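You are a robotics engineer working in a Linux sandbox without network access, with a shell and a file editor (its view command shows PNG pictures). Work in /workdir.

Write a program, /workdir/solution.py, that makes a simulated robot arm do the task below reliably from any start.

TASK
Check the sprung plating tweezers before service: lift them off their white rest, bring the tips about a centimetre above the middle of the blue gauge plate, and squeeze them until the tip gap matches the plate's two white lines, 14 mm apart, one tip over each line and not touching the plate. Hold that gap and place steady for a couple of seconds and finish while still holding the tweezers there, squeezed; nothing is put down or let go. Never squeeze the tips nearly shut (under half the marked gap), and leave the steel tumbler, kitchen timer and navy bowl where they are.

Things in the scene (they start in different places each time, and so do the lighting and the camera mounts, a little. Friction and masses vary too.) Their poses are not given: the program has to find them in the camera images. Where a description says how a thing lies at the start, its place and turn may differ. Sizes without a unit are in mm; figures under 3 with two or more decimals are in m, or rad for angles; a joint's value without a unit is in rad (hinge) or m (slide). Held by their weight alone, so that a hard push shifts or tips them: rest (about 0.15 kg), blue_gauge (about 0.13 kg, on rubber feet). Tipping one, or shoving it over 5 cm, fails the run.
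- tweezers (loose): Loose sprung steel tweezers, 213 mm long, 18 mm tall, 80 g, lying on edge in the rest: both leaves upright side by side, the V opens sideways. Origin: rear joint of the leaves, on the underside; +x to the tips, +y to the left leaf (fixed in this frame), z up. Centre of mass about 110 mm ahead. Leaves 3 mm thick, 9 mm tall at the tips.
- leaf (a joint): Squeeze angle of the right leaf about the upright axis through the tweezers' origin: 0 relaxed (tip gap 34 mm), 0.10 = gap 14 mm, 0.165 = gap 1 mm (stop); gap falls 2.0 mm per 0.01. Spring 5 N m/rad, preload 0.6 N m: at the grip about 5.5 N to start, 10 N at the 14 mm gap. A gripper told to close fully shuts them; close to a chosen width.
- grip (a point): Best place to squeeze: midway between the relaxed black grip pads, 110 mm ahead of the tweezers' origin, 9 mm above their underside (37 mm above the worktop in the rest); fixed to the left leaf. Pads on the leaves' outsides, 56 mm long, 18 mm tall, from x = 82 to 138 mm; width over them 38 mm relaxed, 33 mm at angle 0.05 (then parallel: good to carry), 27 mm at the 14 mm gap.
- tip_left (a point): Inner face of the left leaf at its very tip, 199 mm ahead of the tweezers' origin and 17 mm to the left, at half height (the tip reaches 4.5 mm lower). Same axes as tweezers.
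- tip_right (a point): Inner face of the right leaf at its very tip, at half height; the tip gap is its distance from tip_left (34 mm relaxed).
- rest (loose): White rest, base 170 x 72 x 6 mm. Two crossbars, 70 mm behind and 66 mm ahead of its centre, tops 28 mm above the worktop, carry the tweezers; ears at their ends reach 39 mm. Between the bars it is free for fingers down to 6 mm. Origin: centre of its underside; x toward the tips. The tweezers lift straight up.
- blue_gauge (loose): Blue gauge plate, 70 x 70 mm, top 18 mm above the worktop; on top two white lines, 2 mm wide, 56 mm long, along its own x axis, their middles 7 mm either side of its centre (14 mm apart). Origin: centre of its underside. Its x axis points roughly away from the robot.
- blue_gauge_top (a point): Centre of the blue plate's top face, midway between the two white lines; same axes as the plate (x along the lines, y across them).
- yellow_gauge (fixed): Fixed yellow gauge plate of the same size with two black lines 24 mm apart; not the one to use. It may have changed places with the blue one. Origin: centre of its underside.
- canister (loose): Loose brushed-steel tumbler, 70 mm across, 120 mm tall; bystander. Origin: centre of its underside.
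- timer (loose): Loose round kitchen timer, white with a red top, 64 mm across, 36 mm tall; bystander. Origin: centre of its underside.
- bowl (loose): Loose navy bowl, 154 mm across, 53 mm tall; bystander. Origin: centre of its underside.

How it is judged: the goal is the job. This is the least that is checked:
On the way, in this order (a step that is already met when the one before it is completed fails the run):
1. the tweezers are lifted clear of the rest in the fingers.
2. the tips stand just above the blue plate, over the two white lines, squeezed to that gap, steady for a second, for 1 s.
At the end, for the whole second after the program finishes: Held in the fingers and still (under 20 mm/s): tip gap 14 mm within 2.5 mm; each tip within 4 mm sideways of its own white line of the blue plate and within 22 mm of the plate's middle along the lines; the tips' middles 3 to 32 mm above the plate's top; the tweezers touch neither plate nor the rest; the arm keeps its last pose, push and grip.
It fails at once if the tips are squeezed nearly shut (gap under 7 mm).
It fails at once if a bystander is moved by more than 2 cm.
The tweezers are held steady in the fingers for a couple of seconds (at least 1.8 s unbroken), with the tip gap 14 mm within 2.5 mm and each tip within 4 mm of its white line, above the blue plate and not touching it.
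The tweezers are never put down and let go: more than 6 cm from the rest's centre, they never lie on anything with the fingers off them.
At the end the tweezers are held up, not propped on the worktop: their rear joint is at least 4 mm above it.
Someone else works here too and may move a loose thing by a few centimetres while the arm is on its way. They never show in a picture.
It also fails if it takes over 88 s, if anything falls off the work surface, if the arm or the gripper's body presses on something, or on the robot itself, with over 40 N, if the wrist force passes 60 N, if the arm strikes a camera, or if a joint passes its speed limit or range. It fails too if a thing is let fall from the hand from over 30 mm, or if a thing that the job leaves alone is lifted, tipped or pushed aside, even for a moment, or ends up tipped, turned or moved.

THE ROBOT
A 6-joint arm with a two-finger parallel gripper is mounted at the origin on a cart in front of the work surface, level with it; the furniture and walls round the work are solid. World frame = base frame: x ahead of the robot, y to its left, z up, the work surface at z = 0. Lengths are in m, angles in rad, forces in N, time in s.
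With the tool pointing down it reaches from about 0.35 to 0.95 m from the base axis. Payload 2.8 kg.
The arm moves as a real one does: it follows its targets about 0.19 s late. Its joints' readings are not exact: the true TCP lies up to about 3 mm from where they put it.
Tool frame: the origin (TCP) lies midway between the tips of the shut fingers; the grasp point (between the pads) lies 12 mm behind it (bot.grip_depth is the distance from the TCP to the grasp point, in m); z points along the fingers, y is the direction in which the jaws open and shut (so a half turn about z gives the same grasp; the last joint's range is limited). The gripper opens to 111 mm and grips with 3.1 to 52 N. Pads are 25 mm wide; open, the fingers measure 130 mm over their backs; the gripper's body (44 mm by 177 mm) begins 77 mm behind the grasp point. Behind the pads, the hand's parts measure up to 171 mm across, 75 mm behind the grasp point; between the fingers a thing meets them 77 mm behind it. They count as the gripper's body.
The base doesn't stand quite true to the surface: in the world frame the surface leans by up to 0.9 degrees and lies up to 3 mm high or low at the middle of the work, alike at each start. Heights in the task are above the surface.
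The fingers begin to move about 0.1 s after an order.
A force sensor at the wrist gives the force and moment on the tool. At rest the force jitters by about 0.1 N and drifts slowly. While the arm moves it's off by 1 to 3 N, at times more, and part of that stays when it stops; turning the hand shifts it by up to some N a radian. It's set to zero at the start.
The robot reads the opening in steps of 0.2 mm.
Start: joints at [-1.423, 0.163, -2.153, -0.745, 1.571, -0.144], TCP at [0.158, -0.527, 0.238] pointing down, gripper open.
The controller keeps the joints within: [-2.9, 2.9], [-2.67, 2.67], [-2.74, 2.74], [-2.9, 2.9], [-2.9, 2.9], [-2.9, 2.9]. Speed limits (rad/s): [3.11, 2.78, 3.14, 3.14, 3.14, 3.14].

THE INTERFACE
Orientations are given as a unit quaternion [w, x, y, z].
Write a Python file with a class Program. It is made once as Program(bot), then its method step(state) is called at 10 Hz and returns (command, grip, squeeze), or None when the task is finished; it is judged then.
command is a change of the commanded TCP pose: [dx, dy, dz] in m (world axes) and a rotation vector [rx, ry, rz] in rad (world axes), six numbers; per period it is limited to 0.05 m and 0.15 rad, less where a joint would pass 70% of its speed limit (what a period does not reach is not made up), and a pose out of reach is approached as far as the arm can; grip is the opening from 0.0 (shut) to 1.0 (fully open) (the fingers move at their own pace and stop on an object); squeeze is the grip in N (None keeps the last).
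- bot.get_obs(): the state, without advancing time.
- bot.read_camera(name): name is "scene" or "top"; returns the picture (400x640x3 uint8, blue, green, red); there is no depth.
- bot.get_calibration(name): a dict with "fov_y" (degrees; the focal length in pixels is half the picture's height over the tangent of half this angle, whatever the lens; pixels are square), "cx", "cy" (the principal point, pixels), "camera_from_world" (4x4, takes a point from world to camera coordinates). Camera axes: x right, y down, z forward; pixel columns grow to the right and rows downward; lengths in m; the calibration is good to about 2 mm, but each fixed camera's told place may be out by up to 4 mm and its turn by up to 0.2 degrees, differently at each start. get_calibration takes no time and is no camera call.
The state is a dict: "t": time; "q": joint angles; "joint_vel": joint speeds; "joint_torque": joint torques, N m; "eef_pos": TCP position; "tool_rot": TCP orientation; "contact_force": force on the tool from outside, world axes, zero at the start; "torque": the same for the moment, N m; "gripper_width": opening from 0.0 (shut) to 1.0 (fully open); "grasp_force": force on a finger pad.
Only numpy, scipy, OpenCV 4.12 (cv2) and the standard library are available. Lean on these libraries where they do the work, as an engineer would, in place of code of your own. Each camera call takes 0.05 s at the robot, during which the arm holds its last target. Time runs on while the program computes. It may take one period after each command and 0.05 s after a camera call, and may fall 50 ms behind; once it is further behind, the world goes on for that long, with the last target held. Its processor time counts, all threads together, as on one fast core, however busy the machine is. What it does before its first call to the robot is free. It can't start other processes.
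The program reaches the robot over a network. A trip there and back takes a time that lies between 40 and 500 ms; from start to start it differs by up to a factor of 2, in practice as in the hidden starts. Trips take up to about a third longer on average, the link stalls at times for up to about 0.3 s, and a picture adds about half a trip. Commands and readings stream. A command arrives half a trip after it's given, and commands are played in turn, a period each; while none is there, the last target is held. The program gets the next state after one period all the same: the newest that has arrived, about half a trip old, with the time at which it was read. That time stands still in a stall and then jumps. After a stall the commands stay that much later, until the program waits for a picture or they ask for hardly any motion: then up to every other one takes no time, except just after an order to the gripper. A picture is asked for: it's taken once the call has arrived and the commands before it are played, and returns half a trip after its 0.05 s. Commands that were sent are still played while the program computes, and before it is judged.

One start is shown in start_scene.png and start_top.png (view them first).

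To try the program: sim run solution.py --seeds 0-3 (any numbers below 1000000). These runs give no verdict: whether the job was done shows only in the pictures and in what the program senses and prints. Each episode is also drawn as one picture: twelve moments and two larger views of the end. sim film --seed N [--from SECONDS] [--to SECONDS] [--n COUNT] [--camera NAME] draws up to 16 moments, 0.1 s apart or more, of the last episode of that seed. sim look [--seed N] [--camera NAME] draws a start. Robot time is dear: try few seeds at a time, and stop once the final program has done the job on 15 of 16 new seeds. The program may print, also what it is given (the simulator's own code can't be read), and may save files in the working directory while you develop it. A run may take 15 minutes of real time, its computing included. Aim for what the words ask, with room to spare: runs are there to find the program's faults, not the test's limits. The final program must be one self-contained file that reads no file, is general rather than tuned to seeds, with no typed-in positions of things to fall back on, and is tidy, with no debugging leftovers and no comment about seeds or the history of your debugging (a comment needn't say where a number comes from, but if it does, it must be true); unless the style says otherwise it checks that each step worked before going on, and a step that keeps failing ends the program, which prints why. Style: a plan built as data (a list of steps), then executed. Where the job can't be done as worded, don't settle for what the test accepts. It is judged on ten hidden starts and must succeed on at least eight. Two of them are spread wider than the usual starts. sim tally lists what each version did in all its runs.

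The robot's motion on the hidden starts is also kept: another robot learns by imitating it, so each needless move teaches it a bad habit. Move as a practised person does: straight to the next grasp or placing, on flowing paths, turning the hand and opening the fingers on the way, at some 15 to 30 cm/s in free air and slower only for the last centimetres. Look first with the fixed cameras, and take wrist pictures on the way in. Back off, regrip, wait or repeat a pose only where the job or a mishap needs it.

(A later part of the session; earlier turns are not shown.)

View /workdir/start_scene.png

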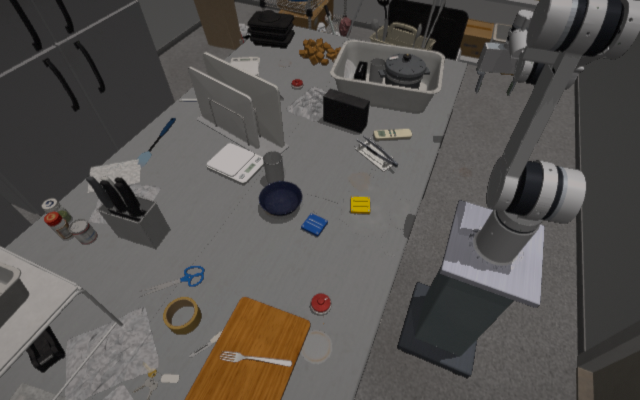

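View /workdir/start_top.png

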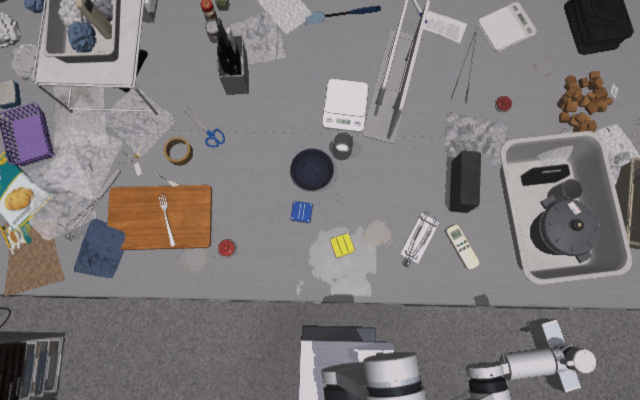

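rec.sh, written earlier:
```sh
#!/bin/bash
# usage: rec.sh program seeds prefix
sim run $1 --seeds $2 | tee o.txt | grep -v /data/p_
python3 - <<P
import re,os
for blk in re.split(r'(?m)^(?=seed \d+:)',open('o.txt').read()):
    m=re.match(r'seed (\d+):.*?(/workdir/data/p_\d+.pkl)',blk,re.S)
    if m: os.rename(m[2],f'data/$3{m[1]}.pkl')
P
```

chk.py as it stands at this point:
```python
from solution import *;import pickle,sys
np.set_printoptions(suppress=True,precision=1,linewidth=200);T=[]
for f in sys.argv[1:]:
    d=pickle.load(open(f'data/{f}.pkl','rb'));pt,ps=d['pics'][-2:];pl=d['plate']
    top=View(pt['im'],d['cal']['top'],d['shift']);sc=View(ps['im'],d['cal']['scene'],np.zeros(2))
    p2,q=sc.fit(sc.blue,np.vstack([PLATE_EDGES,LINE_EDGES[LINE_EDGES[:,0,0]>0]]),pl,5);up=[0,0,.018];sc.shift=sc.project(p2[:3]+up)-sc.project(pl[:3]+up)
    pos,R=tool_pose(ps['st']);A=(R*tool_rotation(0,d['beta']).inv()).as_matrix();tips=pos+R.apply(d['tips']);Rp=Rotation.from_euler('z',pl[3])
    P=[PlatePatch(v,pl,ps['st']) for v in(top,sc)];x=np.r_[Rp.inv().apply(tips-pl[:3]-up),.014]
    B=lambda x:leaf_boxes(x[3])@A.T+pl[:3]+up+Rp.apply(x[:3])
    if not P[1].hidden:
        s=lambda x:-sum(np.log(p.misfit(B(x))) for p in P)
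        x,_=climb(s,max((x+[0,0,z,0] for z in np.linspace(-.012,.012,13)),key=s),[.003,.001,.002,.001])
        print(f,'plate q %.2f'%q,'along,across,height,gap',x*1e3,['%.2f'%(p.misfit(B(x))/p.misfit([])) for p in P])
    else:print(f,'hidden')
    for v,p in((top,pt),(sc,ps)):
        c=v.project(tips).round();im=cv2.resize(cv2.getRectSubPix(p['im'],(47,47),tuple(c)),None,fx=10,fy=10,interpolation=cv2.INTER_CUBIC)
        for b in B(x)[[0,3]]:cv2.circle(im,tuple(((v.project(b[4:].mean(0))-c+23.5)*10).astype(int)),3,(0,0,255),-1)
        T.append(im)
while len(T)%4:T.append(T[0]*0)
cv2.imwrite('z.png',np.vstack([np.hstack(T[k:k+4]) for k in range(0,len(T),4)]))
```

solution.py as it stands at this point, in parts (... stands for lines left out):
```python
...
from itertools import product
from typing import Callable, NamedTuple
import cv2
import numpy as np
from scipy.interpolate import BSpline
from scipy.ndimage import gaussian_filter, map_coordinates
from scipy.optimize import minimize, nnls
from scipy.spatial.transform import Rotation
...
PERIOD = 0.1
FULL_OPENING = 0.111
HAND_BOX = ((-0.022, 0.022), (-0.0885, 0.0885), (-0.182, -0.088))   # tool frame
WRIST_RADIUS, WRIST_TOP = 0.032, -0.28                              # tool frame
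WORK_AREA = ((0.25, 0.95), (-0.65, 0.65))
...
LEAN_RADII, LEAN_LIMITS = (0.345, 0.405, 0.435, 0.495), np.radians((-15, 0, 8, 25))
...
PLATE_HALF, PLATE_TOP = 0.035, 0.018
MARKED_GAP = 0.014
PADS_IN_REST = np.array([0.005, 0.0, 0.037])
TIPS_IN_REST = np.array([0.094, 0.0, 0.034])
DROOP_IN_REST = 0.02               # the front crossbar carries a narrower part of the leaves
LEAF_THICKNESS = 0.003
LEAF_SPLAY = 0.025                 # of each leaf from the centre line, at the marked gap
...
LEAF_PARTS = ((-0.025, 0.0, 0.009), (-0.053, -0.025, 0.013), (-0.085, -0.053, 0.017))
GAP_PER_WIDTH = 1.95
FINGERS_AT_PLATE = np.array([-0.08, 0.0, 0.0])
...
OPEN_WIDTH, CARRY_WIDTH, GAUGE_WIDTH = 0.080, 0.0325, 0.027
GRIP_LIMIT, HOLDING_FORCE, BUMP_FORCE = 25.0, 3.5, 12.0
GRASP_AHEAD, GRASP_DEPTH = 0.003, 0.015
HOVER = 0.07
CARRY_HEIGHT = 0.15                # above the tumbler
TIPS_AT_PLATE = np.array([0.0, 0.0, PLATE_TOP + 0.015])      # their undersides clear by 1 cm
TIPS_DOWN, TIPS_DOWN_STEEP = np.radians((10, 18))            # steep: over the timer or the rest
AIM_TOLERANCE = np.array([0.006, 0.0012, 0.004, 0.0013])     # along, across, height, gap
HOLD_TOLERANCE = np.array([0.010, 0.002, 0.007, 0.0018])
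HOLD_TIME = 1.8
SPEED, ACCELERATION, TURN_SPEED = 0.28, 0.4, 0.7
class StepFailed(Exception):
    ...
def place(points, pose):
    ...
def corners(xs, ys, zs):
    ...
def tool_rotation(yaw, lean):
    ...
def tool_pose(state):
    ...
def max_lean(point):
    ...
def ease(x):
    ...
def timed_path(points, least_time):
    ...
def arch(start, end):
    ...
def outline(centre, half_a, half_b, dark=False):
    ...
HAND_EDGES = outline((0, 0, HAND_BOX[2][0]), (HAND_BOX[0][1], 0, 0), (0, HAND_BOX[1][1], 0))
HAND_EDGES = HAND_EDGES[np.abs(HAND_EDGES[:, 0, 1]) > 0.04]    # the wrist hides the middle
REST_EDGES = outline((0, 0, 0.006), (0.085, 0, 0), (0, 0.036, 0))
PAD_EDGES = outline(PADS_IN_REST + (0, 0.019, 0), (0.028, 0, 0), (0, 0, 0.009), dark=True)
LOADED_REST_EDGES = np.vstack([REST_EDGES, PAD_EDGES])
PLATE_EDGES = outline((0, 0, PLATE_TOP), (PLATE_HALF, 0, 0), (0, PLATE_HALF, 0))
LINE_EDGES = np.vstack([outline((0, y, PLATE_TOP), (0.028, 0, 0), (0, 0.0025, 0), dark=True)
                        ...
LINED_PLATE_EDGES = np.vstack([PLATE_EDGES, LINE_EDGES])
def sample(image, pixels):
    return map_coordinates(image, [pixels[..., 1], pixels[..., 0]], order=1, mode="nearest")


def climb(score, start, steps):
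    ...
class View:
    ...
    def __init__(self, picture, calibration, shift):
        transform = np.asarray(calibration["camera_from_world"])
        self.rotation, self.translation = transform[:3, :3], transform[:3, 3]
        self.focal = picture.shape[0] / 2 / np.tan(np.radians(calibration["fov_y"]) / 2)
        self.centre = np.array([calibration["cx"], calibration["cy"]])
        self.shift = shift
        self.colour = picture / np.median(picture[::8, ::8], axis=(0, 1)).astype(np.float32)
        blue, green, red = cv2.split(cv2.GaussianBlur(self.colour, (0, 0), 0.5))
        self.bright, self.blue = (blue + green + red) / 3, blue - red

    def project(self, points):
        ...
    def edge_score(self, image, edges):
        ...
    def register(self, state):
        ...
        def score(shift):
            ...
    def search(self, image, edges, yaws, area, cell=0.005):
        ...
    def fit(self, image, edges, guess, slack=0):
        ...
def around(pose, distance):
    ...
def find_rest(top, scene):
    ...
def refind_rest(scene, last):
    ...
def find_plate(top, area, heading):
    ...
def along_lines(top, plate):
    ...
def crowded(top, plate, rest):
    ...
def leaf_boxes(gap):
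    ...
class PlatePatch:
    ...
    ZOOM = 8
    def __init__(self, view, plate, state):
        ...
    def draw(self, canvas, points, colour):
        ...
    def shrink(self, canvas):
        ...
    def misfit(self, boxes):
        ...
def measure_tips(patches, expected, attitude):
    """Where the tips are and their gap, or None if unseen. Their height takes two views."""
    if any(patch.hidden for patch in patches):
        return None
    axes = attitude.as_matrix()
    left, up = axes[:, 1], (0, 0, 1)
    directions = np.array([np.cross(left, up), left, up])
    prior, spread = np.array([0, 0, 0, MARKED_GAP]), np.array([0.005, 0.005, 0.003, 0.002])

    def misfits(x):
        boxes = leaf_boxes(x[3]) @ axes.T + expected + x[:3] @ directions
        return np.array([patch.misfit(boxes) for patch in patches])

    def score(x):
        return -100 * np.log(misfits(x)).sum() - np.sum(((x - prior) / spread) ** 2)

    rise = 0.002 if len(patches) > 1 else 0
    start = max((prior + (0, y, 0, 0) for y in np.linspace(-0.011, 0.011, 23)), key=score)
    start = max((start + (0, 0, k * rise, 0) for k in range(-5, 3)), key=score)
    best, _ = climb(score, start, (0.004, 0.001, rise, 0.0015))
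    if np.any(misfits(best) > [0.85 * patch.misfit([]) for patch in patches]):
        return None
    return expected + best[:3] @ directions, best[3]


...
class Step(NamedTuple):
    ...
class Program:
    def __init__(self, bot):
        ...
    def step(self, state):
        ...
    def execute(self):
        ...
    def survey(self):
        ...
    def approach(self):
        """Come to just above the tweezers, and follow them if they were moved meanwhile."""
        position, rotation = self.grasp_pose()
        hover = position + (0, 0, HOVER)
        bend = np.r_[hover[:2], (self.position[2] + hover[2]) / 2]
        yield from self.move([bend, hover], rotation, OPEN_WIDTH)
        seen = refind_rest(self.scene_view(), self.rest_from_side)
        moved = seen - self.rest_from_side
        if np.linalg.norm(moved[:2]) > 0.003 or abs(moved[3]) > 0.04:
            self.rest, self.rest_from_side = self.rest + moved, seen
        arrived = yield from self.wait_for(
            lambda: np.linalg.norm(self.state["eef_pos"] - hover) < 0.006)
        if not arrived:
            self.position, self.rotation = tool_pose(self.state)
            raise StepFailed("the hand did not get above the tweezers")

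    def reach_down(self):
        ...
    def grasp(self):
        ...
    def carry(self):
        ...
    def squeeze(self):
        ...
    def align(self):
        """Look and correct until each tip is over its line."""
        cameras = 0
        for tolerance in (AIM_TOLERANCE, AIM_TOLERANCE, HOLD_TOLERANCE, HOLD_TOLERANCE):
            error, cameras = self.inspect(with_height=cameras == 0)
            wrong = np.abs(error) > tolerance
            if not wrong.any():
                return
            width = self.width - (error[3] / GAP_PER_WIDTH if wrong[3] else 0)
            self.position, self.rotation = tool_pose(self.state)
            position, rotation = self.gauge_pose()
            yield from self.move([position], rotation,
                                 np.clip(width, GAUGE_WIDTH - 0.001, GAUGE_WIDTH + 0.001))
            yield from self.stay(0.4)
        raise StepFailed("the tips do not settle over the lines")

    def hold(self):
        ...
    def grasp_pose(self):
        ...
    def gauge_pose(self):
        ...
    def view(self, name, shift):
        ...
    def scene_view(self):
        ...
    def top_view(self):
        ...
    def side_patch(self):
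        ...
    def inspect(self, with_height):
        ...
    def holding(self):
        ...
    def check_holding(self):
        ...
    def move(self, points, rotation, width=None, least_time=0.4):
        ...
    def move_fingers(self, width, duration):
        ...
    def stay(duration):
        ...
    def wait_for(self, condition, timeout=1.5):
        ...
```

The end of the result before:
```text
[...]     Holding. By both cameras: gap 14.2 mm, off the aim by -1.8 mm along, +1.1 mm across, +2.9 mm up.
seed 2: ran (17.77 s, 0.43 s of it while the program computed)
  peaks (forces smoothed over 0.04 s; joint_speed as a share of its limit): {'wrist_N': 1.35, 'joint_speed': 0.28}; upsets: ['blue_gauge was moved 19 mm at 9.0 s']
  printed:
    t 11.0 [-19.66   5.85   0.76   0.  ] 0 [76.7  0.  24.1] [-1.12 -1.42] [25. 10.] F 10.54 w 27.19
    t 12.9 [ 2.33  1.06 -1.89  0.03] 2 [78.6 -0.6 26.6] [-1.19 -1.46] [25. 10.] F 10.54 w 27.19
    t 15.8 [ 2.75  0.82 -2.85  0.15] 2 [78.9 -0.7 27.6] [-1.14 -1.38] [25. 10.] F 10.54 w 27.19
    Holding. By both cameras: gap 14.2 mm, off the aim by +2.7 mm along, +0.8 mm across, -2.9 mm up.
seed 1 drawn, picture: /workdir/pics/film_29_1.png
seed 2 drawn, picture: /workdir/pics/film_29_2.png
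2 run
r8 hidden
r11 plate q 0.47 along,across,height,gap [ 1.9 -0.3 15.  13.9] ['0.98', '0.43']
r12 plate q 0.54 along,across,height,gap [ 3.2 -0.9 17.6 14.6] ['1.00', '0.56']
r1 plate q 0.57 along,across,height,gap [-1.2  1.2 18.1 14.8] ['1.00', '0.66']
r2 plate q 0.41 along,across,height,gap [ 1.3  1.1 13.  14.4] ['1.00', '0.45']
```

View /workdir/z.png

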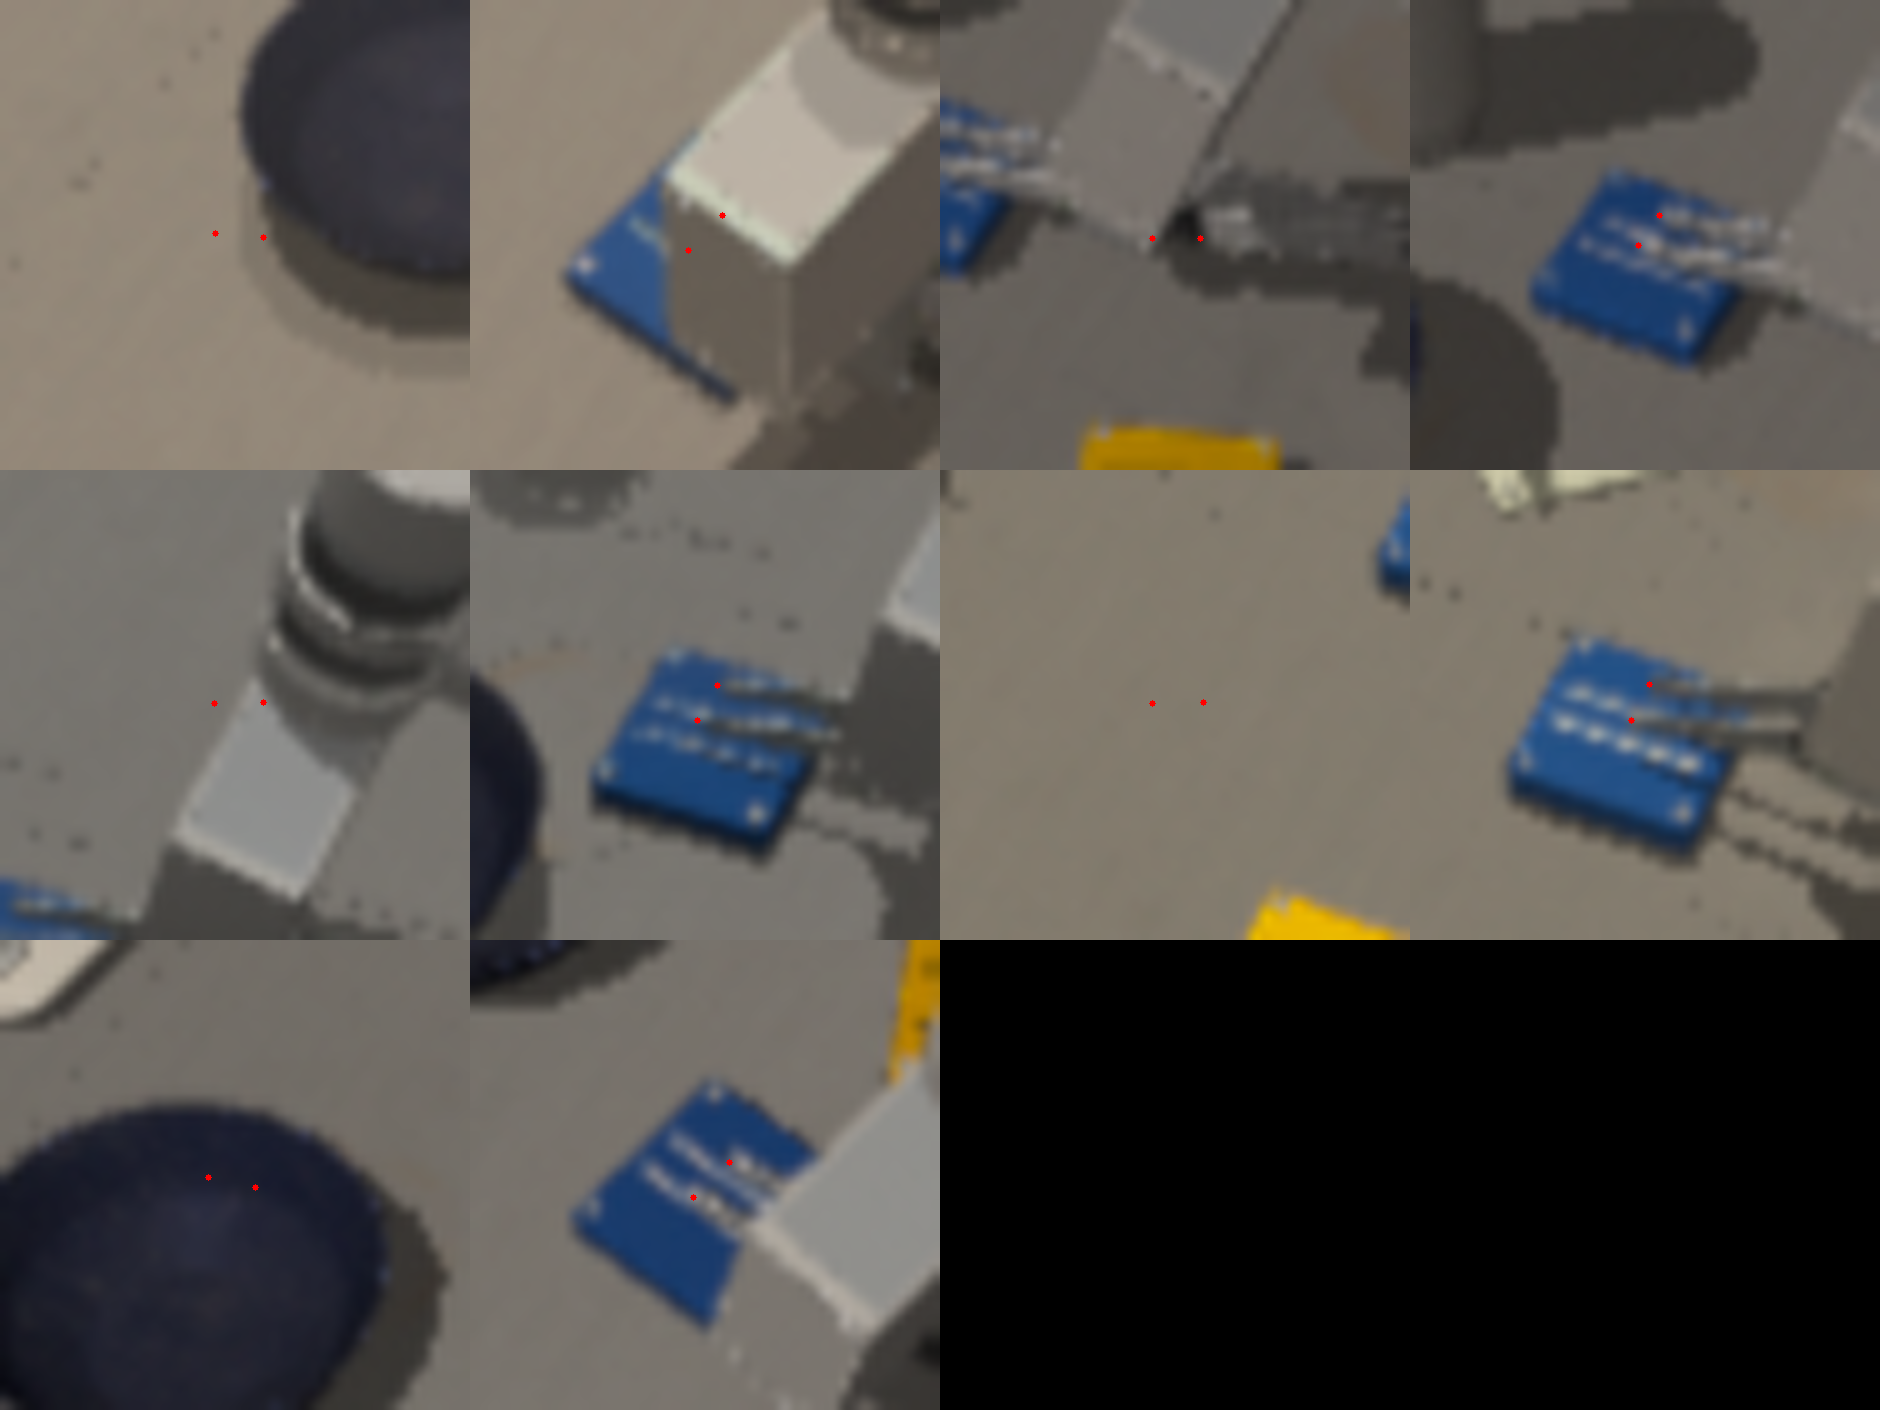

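```bash
cd /workdir; sed -i "s/pt,ps=d\['pics'\]\[-2:\]/ps=d['pics'][-1];pt=[p for p in d['pics'] if p['cam']=='top'][-1]/" chk.py
cat > t5.py <<'E'
from solution import *;import pickle,sys
np.set_printoptions(suppress=True,precision=2,linewidth=200);rng=np.random.default_rng(0)
for f in 'r1 r2 r3 r4 r5 r6 r8 r11 r12'.split():
    d=pickle.load(open(f'data/{f}.pkl','rb'));tops=[p for p in d['pics'] if p['cam']=='top'];out=[]
    class B:
        def get_obs(s):return s.st
        def get_calibration(s,n):return d['cal'][n]
        def read_camera(s,n):s.st=s.p[n]['st'];return s.p[n]['im']
    b=B();b.st=d['pics'][0]['st'];b.p=dict(top=d['pics'][0],scene=d['pics'][1]);P=Program(b);P.survey();P.grasp_lean=d['beta']-(0 if f in'r3 r4 r5 r6' else .02)
    sv=View(d['pics'][2]['im'],d['cal']['scene'],np.zeros(2));r0=refind_rest(sv,P.rest_from_side)
    worst=max(np.linalg.norm((refind_rest(sv,P.rest_from_side+rng.uniform(-1,1,4)*[.035,.035,0,.25])-r0)[:2]) for _ in range(6))
    for k in range(8):
        b.p=dict(top=tops[-1-k%2],scene=d['pics'][-1]);P.plate=d['plate']+rng.normal(size=4)*[.005,.005,0,.05];P.tips_in_tool=d['tips']+rng.normal(size=3)*.002
        e,n=P.inspect(True);out.append(np.r_[e*1e3,n,P.top_shift])
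    print(f,np.mean(out,0),np.std(out,0),'rest',(r0-P.rest_from_side)*[1e3,1e3,0,57],'%.1f'%(worst*1e3))
E
python3 t5.py; python3 - <<'E'
s=open('solution.py').read()
def rep(a,b):
    global s
    assert s.count(a)==1,a
    s=s.replace(a,b)
rep('''    return map_coordinates(image, [pixels[..., 1], pixels[..., 0]], order=1, mode="nearest")''','''    """Smooth sampling, so that fitted edges do not lock onto the pixel grid."""
    return map_coordinates(image, [pixels[..., 1], pixels[..., 0]], order=3, prefilter=False,
                           mode="nearest")''')
rep("cv2.split(cv2.GaussianBlur(self.colour, (0, 0), 0.5))","cv2.split(self.colour)")
rep("0.003, 0.002])","0.003, 0.001])")
rep("> 2.2 *","> 2 *")
rep("GAUGE_WIDTH - 0.001, GAUGE_WIDTH + 0.001","GAUGE_WIDTH - 0.0006, GAUGE_WIDTH + 0.0006")
open('solution.py','w').write(s)
E
echo; python3 t5.py; python3 chk.py r8 r11 r12 r1 r2
```

View /workdir/z.png

```text
r1 [-0.99  1.1   2.58  0.31  2.   -2.17  0.5 ] [0.58 0.09 0.58 0.12 0.   0.02 0.02] rest [-0.07  0.44  0.   -0.13] 0.1
r2 [ 2.56  0.94 -2.56 -0.02  2.   -1.16 -1.42] [0.25 0.11 0.22 0.09 0.   0.03 0.04] rest [-0.26 -0.61  0.   -0.24] 0.1
r3 [ 0.8   0.95 -5.35  0.17  1.75  0.26  0.16] [0.89 1.06 4.01 0.45 0.43 0.17 0.05] rest [-0.18  1.8   0.   -2.17] 0.1
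r4 [-1.85 -0.23 -3.63  0.84  1.88 -0.6   1.29] [0.66 0.19 3.19 0.31 0.33 0.01 0.01] rest [ 0.12  0.05  0.   -0.35] 0.1
r5 [-0.22  0.96 -4.73  0.16  2.   -0.43  0.18] [0.17 0.19 0.95 0.12 0.   0.02 0.  ] rest [ 0.3   0.08  0.   -0.33] 0.0
r6 [ 1.39  0.72 -4.95 -0.31  1.88 -0.12 -0.32] [0.57 0.62 3.37 0.09 0.33 0.01 0.01] rest [-0.06  0.65  0.   -0.86] 0.0
r8 [-0.17  0.31 -0.75  0.2   1.   -0.39 -0.06] [0.64 0.21 0.71 0.1  0.   0.   0.  ] rest [-0.01  0.43  0.   -0.14] 0.1
r11 [ 1.62 -0.38 -1.62 -0.7   2.   -0.26  1.27] [0.35 0.09 0.23 0.17 0.   0.28 0.04] rest [ 0.01 -0.12  0.    0.06] 0.0
r12 [ 1.56 -0.84  2.56 -0.49  2.   -1.25 -0.41] [0.53 0.09 0.37 0.43 0.   0.1  0.02] rest [-0.21  0.17  0.   -0.06] 0.1

r1 [-1.23  1.21  2.58  0.18  2.   -2.19  0.52] [0.23 0.03 0.7  0.08 0.   0.03 0.02] rest [-0.02  0.39  0.   -0.21] 0.1
r2 [ 2.54  0.98 -2.6  -0.03  2.   -1.16 -1.44] [0.11 0.11 0.19 0.1  0.   0.06 0.04] rest [-0.14 -0.63  0.   -0.15] 0.1
r3 [ 0.63  1.18 -6.56  0.12  1.88  0.3   0.14] [0.57 0.92 3.55 0.34 0.33 0.17 0.11] rest [-0.31  1.85  0.   -2.07] 0.0
r4 [-1.98 -0.31 -3.81  0.71  1.88 -0.58  1.27] [0.53 0.19 3.24 0.15 0.33 0.01 0.01] rest [ 0.01  0.13  0.   -0.51] 0.0
r5 [-0.36  0.88 -4.22  0.16  2.   -0.49  0.19] [0.09 0.11 0.17 0.16 0.   0.01 0.01] rest [ 0.05  0.02  0.   -0.12] 0.1
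r6 [ 1.43  0.68 -5.11 -0.37  1.88 -0.15 -0.31] [0.37 0.61 3.43 0.1  0.33 0.   0.01] rest [-0.1   0.57  0.   -0.91] 0.0
r8 [-0.21  0.3  -0.75  0.15  1.   -0.42 -0.02] [0.47 0.21 0.71 0.07 0.   0.   0.01] rest [ 0.04  0.44  0.   -0.17] 0.0
r11 [ 1.34 -0.38 -1.5  -0.69  2.   -0.27  1.29] [0.54 0.15 0.46 0.12 0.   0.09 0.04] rest [ 0.06 -0.08  0.    0.12] 0.1
r12 [ 1.47 -0.67  2.31 -0.41  2.   -1.26 -0.42] [0.47 0.1  0.33 0.25 0.   0.08 0.01] rest [-0.34  0.22  0.   -0.06] 0.1
r8 hidden
r11 plate q 0.47 along,across,height,gap [ 1.6 -0.4 14.8 13.1] ['0.51', '0.44']
r12 plate q 0.54 along,across,height,gap [ 1.1 -1.1 17.8 13.1] ['0.36', '0.58']
r1 plate q 0.57 along,across,height,gap [-1.5  1.1 18.4 14.2] ['0.41', '0.66']
r2 plate q 0.42 along,across,height,gap [ 1.6  0.8 12.4 14.1] ['0.44', '0.45']
```

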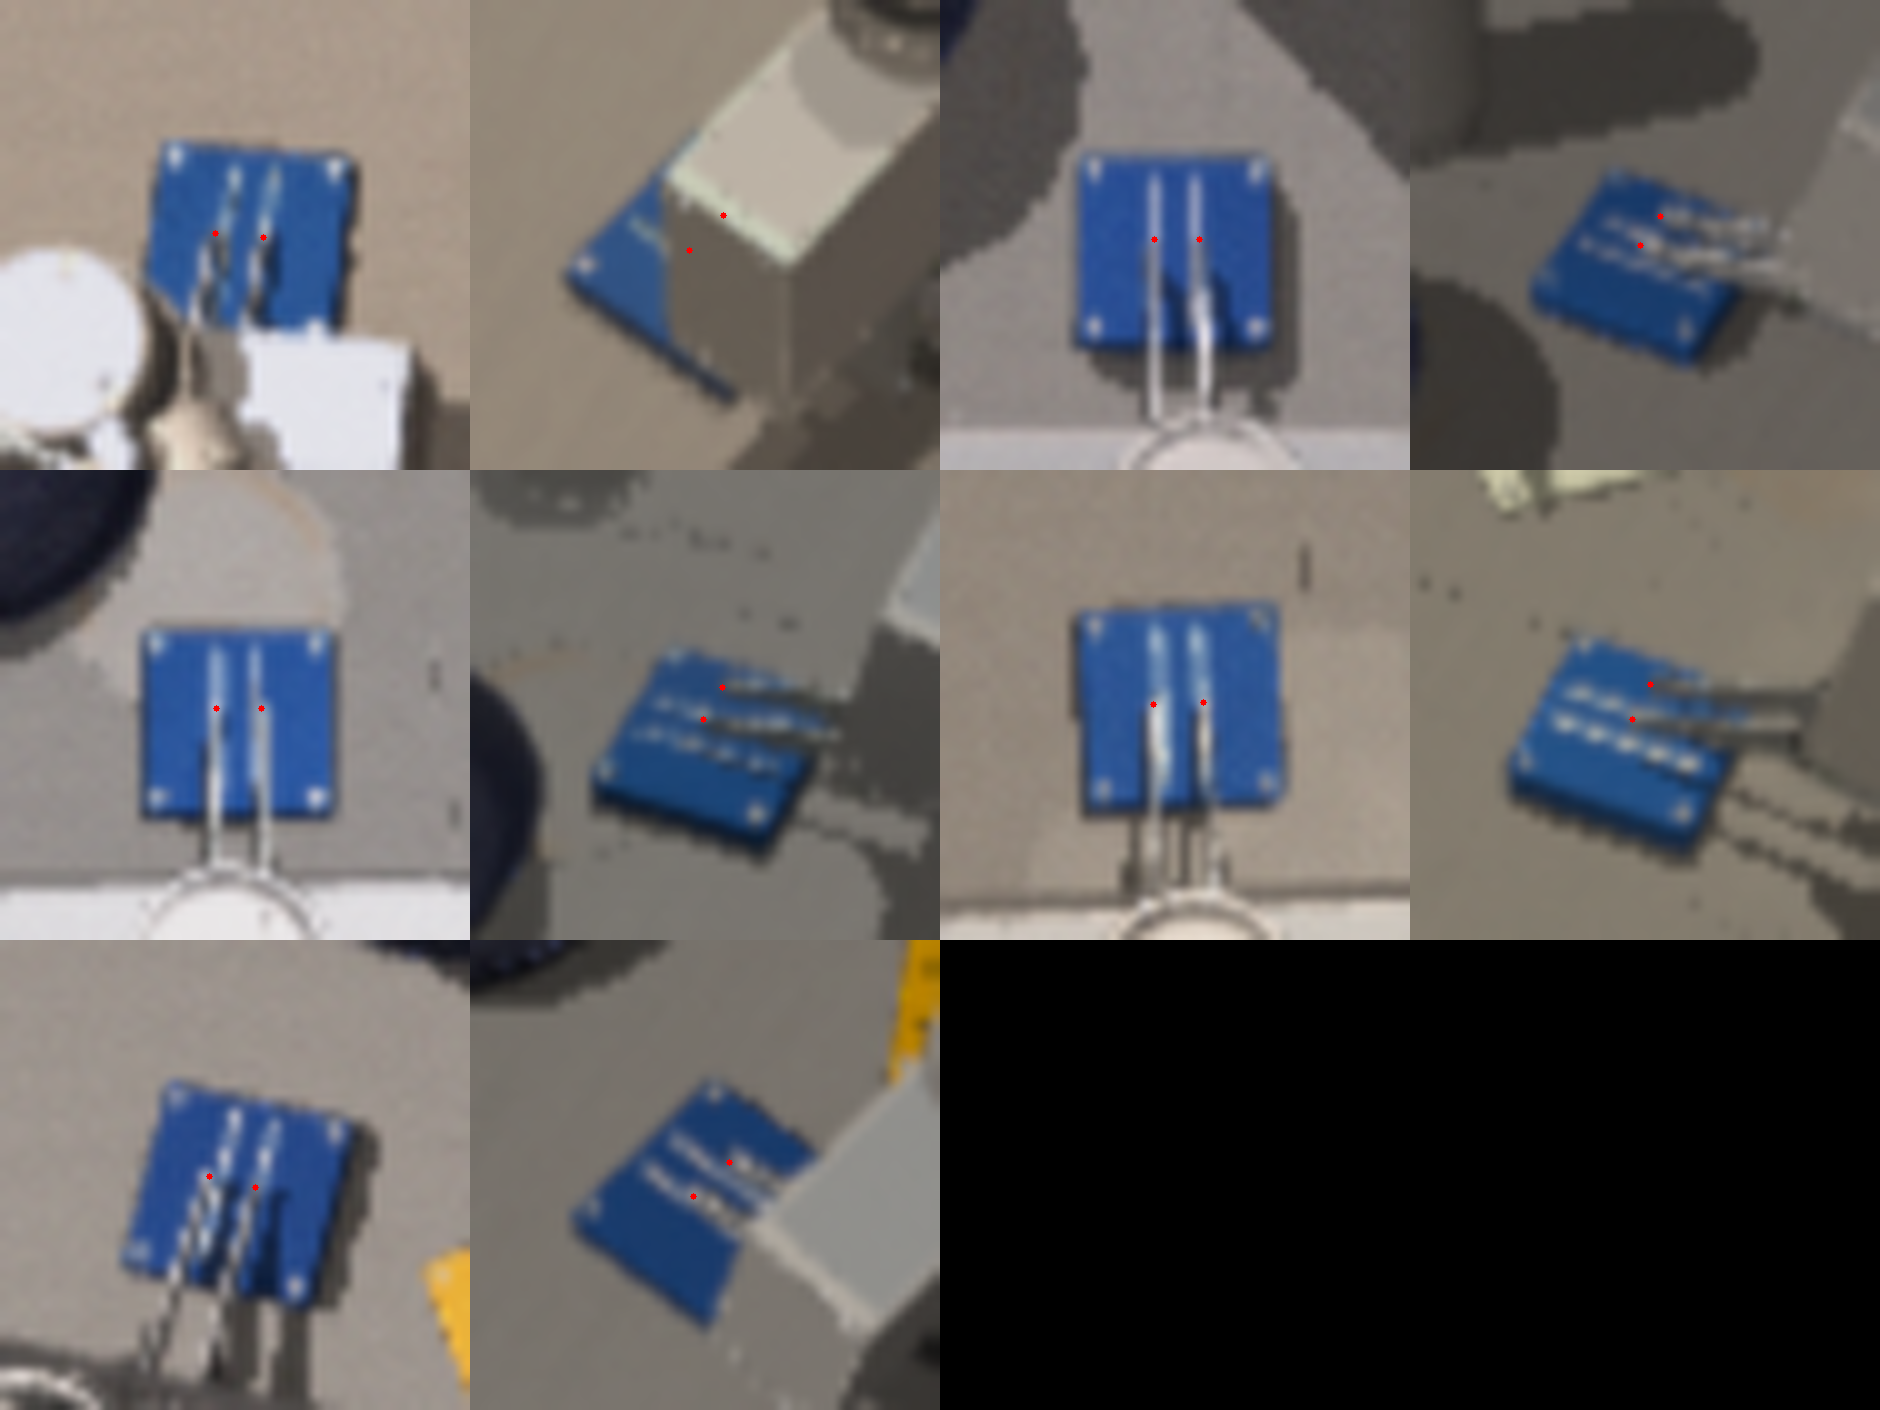

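```bash
cd /workdir; python3 - <<'E'
s=open('solution.py').read()
def rep(a,b):
    global s
    assert s.count(a)==1,a
    s=s.replace(a,b)
rep("""    start = max((prior + (0, y, 0, 0) for y in np.linspace(-0.011, 0.011, 23)), key=score)
""","""    sideways = [prior + (0, y, 0, 0) for y in np.linspace(-0.011, 0.011, 23)]
    start = min(sideways, key=lambda x: misfits(x)[0])
""")
rep('''"""Where the tips are and their gap, or None if unseen. Their height takes two views."""''','''"""Where the tips are and their gap, or None if unseen.

    The first patch is from the top camera; a second, from the side, adds the height.
    """''')
rep("> 0.003 or abs(moved[3]) > 0.04","> 0.004 or abs(moved[3]) > 0.06")
open('solution.py','w').write(s)
E
python3 t5.py; cat > fault_tail.py <<'E'

Base2=Program
class Program(Base2):
    n=0
    def survey(s):
        super().survey();s.true=s.rest;d=np.array([.02,-.025,0,.15]);s.rest=s.rest+d;s.rest_from_side=s.rest_from_side+d
    def reach_down(s):
        s.n+=1;print('rest error',((s.rest-s.true)*1e3).round(1))
        if s.n>1 or s.true[3]>0: yield from super().reach_down()
E
cat solution.py rec_tail.py fault_tail.py > fault.py; ./rec.sh fault.py 13-14 f
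```

```bash
cd /workdir; awk 'length>100' solution.py; sed -n 1,125p solution.py; sed -n '/^class Step(/,$p' solution.py
```

```text
r1 [-1.25  1.2   2.34  0.2   2.   -2.19  0.52] [0.25 0.03 0.3  0.07 0.   0.03 0.02] rest [-0.02  0.39  0.   -0.21] 0.1
r2 [ 2.52  0.97 -2.59 -0.02  2.   -1.16 -1.44] [0.14 0.11 0.23 0.07 0.   0.06 0.04] rest [-0.14 -0.63  0.   -0.15] 0.1
r3 [ 0.39  1.48 -7.88  0.31  2.    0.3   0.14] [0.25 0.39 0.87 0.22 0.   0.17 0.11] rest [-0.31  1.85  0.   -2.07] 0.0
r4 [-1.71 -0.39 -5.2   0.61  2.   -0.58  1.27] [0.18 0.08 0.18 0.14 0.   0.01 0.01] rest [ 0.01  0.13  0.   -0.51] 0.0
r5 [-0.35  0.89 -4.2   0.13  2.   -0.49  0.19] [0.09 0.11 0.18 0.15 0.   0.01 0.01] rest [ 0.05  0.02  0.   -0.12] 0.1
r6 [ 1.5   0.89 -6.24 -0.34  2.   -0.15 -0.31] [0.16 0.08 0.22 0.06 0.   0.   0.01] rest [-0.1   0.57  0.   -0.91] 0.0
r8 [-0.21  0.3  -0.75  0.15  1.   -0.42 -0.02] [0.47 0.21 0.71 0.07 0.   0.   0.01] rest [ 0.04  0.44  0.   -0.17] 0.0
r11 [ 1.39 -0.37 -1.52 -0.68  2.   -0.27  1.29] [0.49 0.15 0.47 0.1  0.   0.09 0.04] rest [ 0.06 -0.08  0.    0.12] 0.1
r12 [ 1.47 -0.67  2.31 -0.41  2.   -1.26 -0.42] [0.47 0.1  0.33 0.25 0.   0.08 0.01] rest [-0.34  0.22  0.   -0.06] 0.1
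seed 13: ran (23.41 s, 0.33 s of it while the program computed)
  peaks (forces smoothed over 0.04 s; joint_speed as a share of its limit): {'wrist_N': 1.38, 'joint_speed': 0.33}; upsets: ['blue_gauge was moved 32 mm at 8.5 s']
  printed:
    rest error [ -0.1   0.8   0.  -22.4]
    'grasp' failed: the fingers did not close on the tweezers. Going on from 'approach'.
    rest error [ -0.1   0.8   0.  -22.4]
    t 14.7 [23.94 23.77  0.76  0.  ] 0 [76.7 -0.  24.1] [-0.38 -1.18] [25. 10.] F 9.73 w 27.19
    t 16.8 [ 1.31  2.76 -0.32 -0.19] 2 [77.4 -3.9 24.6] [-0.3  -1.31] [25. 10.] F 9.73 w 27.19
    t 18.3 [ 2.56  0.47 -0.45 -0.54] 1 [79.9 -4.2 25.2] [-0.29 -1.36] [25. 10.] F 9.73 w 27.19
    t 21.2 [ 0.34  0.11 -2.38 -0.22] 2 [77.5 -4.1 26.5] [-0.27 -1.34] [25. 10.] F 9.73 w 27.19
    Holding. By both cameras: gap 13.8 mm, off the aim by +0.3 mm along, +0.1 mm across, -2.4 mm up.
seed 14: ran (18.03 s, 0.57 s of it while the program computed)
  peaks (forces smoothed over 0.04 s; joint_speed as a share of its limit): {'wrist_N': 1.78, 'joint_speed': 0.27}
  printed:
    rest error [-0.3  0.7  0.   3.9]
    t 10.8 [-0.5   3.19 -2.06 -0.39] 2 [79.1 -1.1 27.7] [-2.2   0.35] [25. 10.] F 10.46 w 27.19
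    t 12.1 [-0.98  1.46  0.87 -0.04] 1 [77.9 -1.  27.4] [-2.49  0.33] [25. 10.] F 10.46 w 27.19
    t 13.4 [-1.45 -1.61 -1.23 -0.09] 1 [77.2 -1.1 27.2] [-2.2   0.34] [25. 10.] F 10.46 w 27.19
    t 16.1 [-0.16 -1.49 -2.9  -0.2 ] 2 [78.1 -1.3 29.2] [-2.21  0.36] [25. 10.] F 10.46 w 27.19
    Holding. By both cameras: gap 13.8 mm, off the aim by -0.2 mm along, -1.5 mm across, -2.9 mm up.
seed 13 drawn, picture: /workdir/pics/film_31_13.png
seed 14 drawn, picture: /workdir/pics/film_31_14.png
2 run
```

```text
"""Lift the plating tweezers and hold them, squeezed to 14 mm, over the blue gauge plate.

The hand grasps the tweezers leaning back and presents them tips down. That keeps
fingers and tail above the low things that may stand behind the plate, and leaves the
tips in sight of the cameras, which measure them directly against the plate.

The pose of a thing on the worktop is (x, y, z, yaw). The tweezers' frame used here has
its origin midway between the tips: x ahead, y to the left, z up. Units: m, rad, N, s.
"""
from itertools import product
from typing import Callable, NamedTuple

import cv2
import numpy as np
from scipy.interpolate import BSpline
from scipy.ndimage import gaussian_filter, map_coordinates
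from scipy.optimize import minimize, nnls
from scipy.spatial.transform import Rotation

# Robot
PERIOD = 0.1
FULL_OPENING = 0.111
HAND_BOX = ((-0.022, 0.022), (-0.0885, 0.0885), (-0.182, -0.088))   # tool frame
WRIST_RADIUS, WRIST_TOP = 0.032, -0.28                              # tool frame
WORK_AREA = ((0.25, 0.95), (-0.65, 0.65))
# How far the hand can lean back at a distance from the base before the arm folds up.
LEAN_RADII, LEAN_LIMITS = (0.345, 0.405, 0.435, 0.495), np.radians((-15, 0, 8, 25))

# Things
PLATE_HALF, PLATE_TOP = 0.035, 0.018
MARKED_GAP = 0.014
PADS_IN_REST = np.array([0.005, 0.0, 0.037])
TIPS_IN_REST = np.array([0.094, 0.0, 0.034])
DROOP_IN_REST = 0.02               # the front crossbar carries a narrower part of the leaves
LEAF_THICKNESS = 0.003
LEAF_SPLAY = 0.025                 # of each leaf from the centre line, at the marked gap
# The leaves narrow in steps toward the tips: rear end, front end and height of each part.
LEAF_PARTS = ((-0.025, 0.0, 0.009), (-0.053, -0.025, 0.013), (-0.085, -0.053, 0.017))
GAP_PER_WIDTH = 1.95
FINGERS_AT_PLATE = np.array([-0.08, 0.0, 0.0])

# Job
OPEN_WIDTH, CARRY_WIDTH, GAUGE_WIDTH = 0.080, 0.0325, 0.027
GRIP_LIMIT, HOLDING_FORCE, BUMP_FORCE = 25.0, 3.5, 12.0
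GRASP_AHEAD, GRASP_DEPTH = 0.003, 0.015
HOVER = 0.07
CARRY_HEIGHT = 0.15                # above the tumbler
TIPS_AT_PLATE = np.array([0.0, 0.0, PLATE_TOP + 0.015])      # their undersides clear by 1 cm
TIPS_DOWN, TIPS_DOWN_STEEP = np.radians((10, 18))            # steep: over the timer or the rest
AIM_TOLERANCE = np.array([0.006, 0.0012, 0.004, 0.0013])     # along, across, height, gap
HOLD_TOLERANCE = np.array([0.010, 0.002, 0.007, 0.0018])
HOLD_TIME = 1.8
SPEED, ACCELERATION, TURN_SPEED = 0.28, 0.4, 0.7


class StepFailed(Exception):
    """A step's own check did not pass."""


# ------------------------------------------------------------------ geometry

def place(points, pose):
    """World coordinates of points given in the frame of a thing."""
    c, s = np.cos(pose[3]), np.sin(pose[3])
    return points @ np.array([[c, s, 0], [-s, c, 0], [0, 0, 1]]) + pose[:3]


def corners(xs, ys, zs):
    return np.array(list(product(xs, ys, zs)))


def tool_rotation(yaw, lean):
    """Tool pointing down, jaws across the heading, leaning back from it."""
    return Rotation.from_euler("ZYX", [yaw, -lean, np.pi])


def tool_pose(state):
    return np.array(state["eef_pos"]), Rotation.from_quat(state["tool_rot"], scalar_first=True)


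def max_lean(point):
    return np.interp(np.linalg.norm(point[:2]), LEAN_RADII, LEAN_LIMITS)


def ease(x):
    return x * x * (3 - 2 * x)


def timed_path(points, least_time):
    """One position a period along the curve that the control points span."""
    degree = min(2, len(points) - 1)
    knots = np.pad(np.linspace(0, 1, len(points) - degree + 1), degree, mode="edge")
    curve, u = BSpline(knots, points, degree), np.linspace(0, 1, 200)
    way = np.r_[0, np.cumsum(np.linalg.norm(np.diff(curve(u), axis=0), axis=1) + 1e-9)]
    ramp = min(SPEED / ACCELERATION, np.sqrt(way[-1] / ACCELERATION))
    duration = max(ramp + way[-1] / (ACCELERATION * ramp), least_time)
    times = (np.arange(round(duration / PERIOD)) + 0.5) * PERIOD
    speeds = np.minimum(np.minimum(times, times[::-1]), SPEED / ACCELERATION)
    return curve(np.interp(way[-1] * np.cumsum(speeds) / speeds.sum(), way, u))


def arch(start, end):
    """Inner control points of a carry: up, across at arm's length from the base, and down."""
    span = np.linalg.norm((end - start)[:2])
    corner = min(0.4, 0.16 / span)
    nearest = min(np.linalg.norm(start[:2]), LEAN_RADII[-1])
    plan = [start[:2] + f * (end - start)[:2] for f in (0, corner, 1 - corner, 1)]
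    for point in plan[1:3]:
        point *= max(1, nearest / np.linalg.norm(point))
    return [np.r_[point, CARRY_HEIGHT] for point in plan]


def outline(centre, half_a, half_b, dark=False):
    """Edge samples of a rectangle: a point, one along the edge, one on its brighter side."""
    a, b = np.array(half_a, float), np.array(half_b, float)
    samples = []
    for out, along in ((a, b), (-a, b), (b, a), (-b, a)):
        length = np.linalg.norm(along)
        tangent = along / length
        brighter = out / np.linalg.norm(out) * (1 if dark else -1)
        reach = length - 0.002
        for s in np.linspace(-reach, reach, int(2 * reach / 0.003)):
            point = centre + out + s * tangent
            samples.append([point, point + 0.001 * tangent, point + 0.001 * brighter])
    return np.array(samples)
class Step(NamedTuple):
    """An action yields one command a period, if any, and raises StepFailed if it did not work."""
    name: str
    action: Callable
    retry_from: str
    attempts: int


class Program:
    def __init__(self, bot):
        self.bot = bot
        self.plan = [
            Step("survey", self.survey, "survey", 3),
            Step("approach", self.approach, "approach", 3),
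            Step("reach down", self.reach_down, "approach", 3),
            Step("grasp", self.grasp, "approach", 3),
            Step("carry", self.carry, "carry", 1),
            Step("squeeze", self.squeeze, "squeeze", 2),
            Step("align", self.align, "align", 2),
            Step("hold", self.hold, "align", 3),
        ]
        self.state = bot.get_obs()
        self.position, self.rotation = tool_pose(self.state)    # as commanded
        self.width = FULL_OPENING * self.state["gripper_width"]
        self.top_shift = np.zeros(2)
        self.rest = self.rest_from_side = self.plate = None
        self.first_look = self.tips_down = self.grasp_lean = self.tips_in_tool = None
        self.commands = self.execute()

    def step(self, state):
        self.state = state
        command = next(self.commands, None)
        return None if command is None else (command, self.width / FULL_OPENING, GRIP_LIMIT)

    def execute(self):
        names = [step.name for step in self.plan]
        failures = dict.fromkeys(names, 0)
        index = 0
        while index < len(self.plan):
            step = self.plan[index]
            try:
                yield from step.action() or ()
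                index += 1
            except StepFailed as reason:
                failures[step.name] += 1
                if failures[step.name] == step.attempts:
                    print(f"Stopped at '{step.name}': {reason}.")
                    return
                print(f"'{step.name}' failed: {reason}. Going on from '{step.retry_from}'.")
                index = names.index(step.retry_from)

    # Steps

    def survey(self):
        top, scene = self.top_view(), self.scene_view()
        self.rest, self.rest_from_side = find_rest(top, scene)
        self.plate = along_lines(top, find_plate(top, WORK_AREA, 0.0))
        self.tips_down = TIPS_DOWN_STEEP if crowded(top, self.plate, self.rest) else TIPS_DOWN
        self.first_look = top, scene, self.plate

    def approach(self):
        """Come to just above the tweezers, and follow them if they were moved meanwhile."""
        position, rotation = self.grasp_pose()
        hover = position + (0, 0, HOVER)
        bend = np.r_[hover[:2], (self.position[2] + hover[2]) / 2]
        yield from self.move([bend, hover], rotation, OPEN_WIDTH)
        seen = refind_rest(self.scene_view(), self.rest_from_side)
        moved = seen - self.rest_from_side
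        if np.linalg.norm(moved[:2]) > 0.004 or abs(moved[3]) > 0.06:
            self.rest, self.rest_from_side = self.rest + moved, seen
        arrived = yield from self.wait_for(
            lambda: np.linalg.norm(self.state["eef_pos"] - hover) < 0.006)
        if not arrived:
            self.position, self.rotation = tool_pose(self.state)
            raise StepFailed("the hand did not get above the tweezers")

    def reach_down(self):
        position, rotation = self.grasp_pose()
        yield from self.move([position + (0, 0, f * HOVER) for f in (1, 0.5, 0)], rotation)

    def grasp(self):
        yield from self.move_fingers(CARRY_WIDTH, 0.9)
        if not (yield from self.wait_for(self.holding)):
            yield from self.move_fingers(OPEN_WIDTH, 0.9)
            raise StepFailed("the fingers did not close on the tweezers")
        self.grasp_lean = max_lean(self.rest)
        tips = place(TIPS_IN_REST, self.rest)
        self.tips_in_tool = self.rotation.inv().apply(tips - self.position)

    def carry(self):
        position, rotation = self.gauge_pose()
        yield from self.move(arch(self.position, position) + [position], rotation)
        self.check_holding()

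    def squeeze(self):
        yield from self.move_fingers(GAUGE_WIDTH, 0.6)
        if not (yield from self.wait_for(self.holding)):
            raise StepFailed("the tweezers are not held at the gauge width")

    def align(self):
        """Look and correct until each tip is over its line."""
        cameras = 0
        for tolerance in (AIM_TOLERANCE, AIM_TOLERANCE, HOLD_TOLERANCE, HOLD_TOLERANCE):
            error, cameras = self.inspect(with_height=cameras == 0)
            wrong = np.abs(error) > tolerance
            if not wrong.any():
                return
            width = self.width - (error[3] / GAP_PER_WIDTH if wrong[3] else 0)
            self.position, self.rotation = tool_pose(self.state)
            position, rotation = self.gauge_pose()
            yield from self.move([position], rotation,
                                 np.clip(width, GAUGE_WIDTH - 0.0006, GAUGE_WIDTH + 0.0006))
            yield from self.stay(0.4)
        raise StepFailed("the tips do not settle over the lines")

    def hold(self):
        for command in self.stay(HOLD_TIME):
            self.check_holding()
            yield command
        error, cameras = self.inspect(with_height=True)
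        if np.any(np.abs(error) > HOLD_TOLERANCE):
            raise StepFailed("the tips did not stay over the lines")
        along, across, up, gap = 1000 * (error + (0, 0, 0, MARKED_GAP))
        source = ("the hand's pose only", "the top camera only", "both cameras")[cameras]
        print(f"Holding. By {source}: gap {gap:.1f} mm, off the aim by {along:+.1f} mm along, "
              f"{across:+.1f} mm across, {up:+.1f} mm up.")

    # Goals

    def grasp_pose(self):
        rotation = tool_rotation(self.rest[3], max_lean(self.rest))
        pads = place(PADS_IN_REST + (GRASP_AHEAD, 0, 0), self.rest)
        return pads + rotation.apply((0, 0, GRASP_DEPTH)), rotation

    def gauge_pose(self):
        lean = min(self.grasp_lean - self.tips_down, max_lean(place(FINGERS_AT_PLATE, self.plate)))
        rotation = tool_rotation(self.plate[3], lean)
        return place(TIPS_AT_PLATE, self.plate) - rotation.apply(self.tips_in_tool), rotation

    # Sensing

    def view(self, name, shift):
        picture = self.bot.read_camera(name)
        self.state = self.bot.get_obs()
        return View(picture, self.bot.get_calibration(name), shift)

    def scene_view(self):
        return self.view("scene", np.zeros(2))

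    def top_view(self):
        top = self.view("top", self.top_shift)
        top.register(self.state)
        self.top_shift = top.shift
        return top

    def side_patch(self):
        """The plate in a new scene picture, tied to the top camera by the first, clear, look."""
        top, scene, plate = self.first_look
        top.shift = self.top_shift
        plate, _ = top.fit(top.blue, PLATE_EDGES, plate, slack=3)
        from_side, quality = scene.fit(scene.blue, LINED_PLATE_EDGES, plate, slack=5)
        if quality < 0.35:
            return None
        found, told = (scene.project(pose[:3] + (0, 0, PLATE_TOP)) for pose in (from_side, plate))
        return PlatePatch(self.view("scene", found - told), self.plate, self.state)

    def inspect(self, with_height):
        """Update the plate's pose and the tips' place in the hand.

        Gives the tips' error (along, across, height, gap) and how many cameras saw them.
        """
        top = self.top_view()
        self.check_holding()
        self.plate = find_plate(top, around(self.plate, 0.15), self.plate[3])
        aim, to_plate = place(TIPS_AT_PLATE, self.plate), Rotation.from_euler("z", -self.plate[3])
        position, rotation = tool_pose(self.state)
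        attitude = rotation * tool_rotation(0, self.grasp_lean + DROOP_IN_REST).inv()
        tips, gap = position + rotation.apply(self.tips_in_tool), MARKED_GAP

        patches = []
        along, across, _ = to_plate.apply(tips - aim)
        if abs(along) < 0.018 and abs(across) < 0.012:
            patches.append(PlatePatch(top, self.plate, self.state))
            if with_height and (side := self.side_patch()):
                patches.append(side)
        while patches:
            if sighting := measure_tips(patches, tips, attitude):
                tips, gap = sighting
                self.tips_in_tool = rotation.inv().apply(tips - position)
                break
            patches.pop()
        return np.r_[to_plate.apply(tips - aim), gap - MARKED_GAP], len(patches)

    def holding(self):
        at_width = abs(FULL_OPENING * self.state["gripper_width"] - self.width) < 0.0015
        return at_width and self.state["grasp_force"] > HOLDING_FORCE

    def check_holding(self):
        if self.state["grasp_force"] < HOLDING_FORCE:
            raise StepFailed("the tweezers are no longer in the fingers")

    # Motion

    def move(self, points, rotation, width=None, least_time=0.4):
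        """Sweep past the control points to the last, turning and setting the fingers on the way."""
        first_rotation, first_width = self.rotation, self.width
        first_force = np.array(self.state["contact_force"])
        turn = (rotation * first_rotation.inv()).as_rotvec()
        least_time = max(least_time, np.linalg.norm(turn) / TURN_SPEED)
        path = timed_path([self.position, *points], least_time)
        for position, fraction in zip(path, ease(np.arange(1, len(path) + 1) / len(path))):
            if np.linalg.norm(self.state["contact_force"] - first_force) > BUMP_FORCE:
                raise StepFailed("the hand met something on its way")
            turned = Rotation.from_rotvec(turn * fraction) * first_rotation
            command = np.r_[position - self.position, (turned * self.rotation.inv()).as_rotvec()]
            self.position, self.rotation = position, turned
            if width is not None:
                self.width = first_width + fraction * (width - first_width)
            yield command

    def move_fingers(self, width, duration):
        yield from self.move([self.position], self.rotation, width, duration)

    @staticmethod
    def stay(duration):
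        for _ in range(round(duration / PERIOD)):
            yield np.zeros(6)

    def wait_for(self, condition, timeout=1.5):
        for command in self.stay(timeout):
            if condition():
                return True
            yield command
        return False
```

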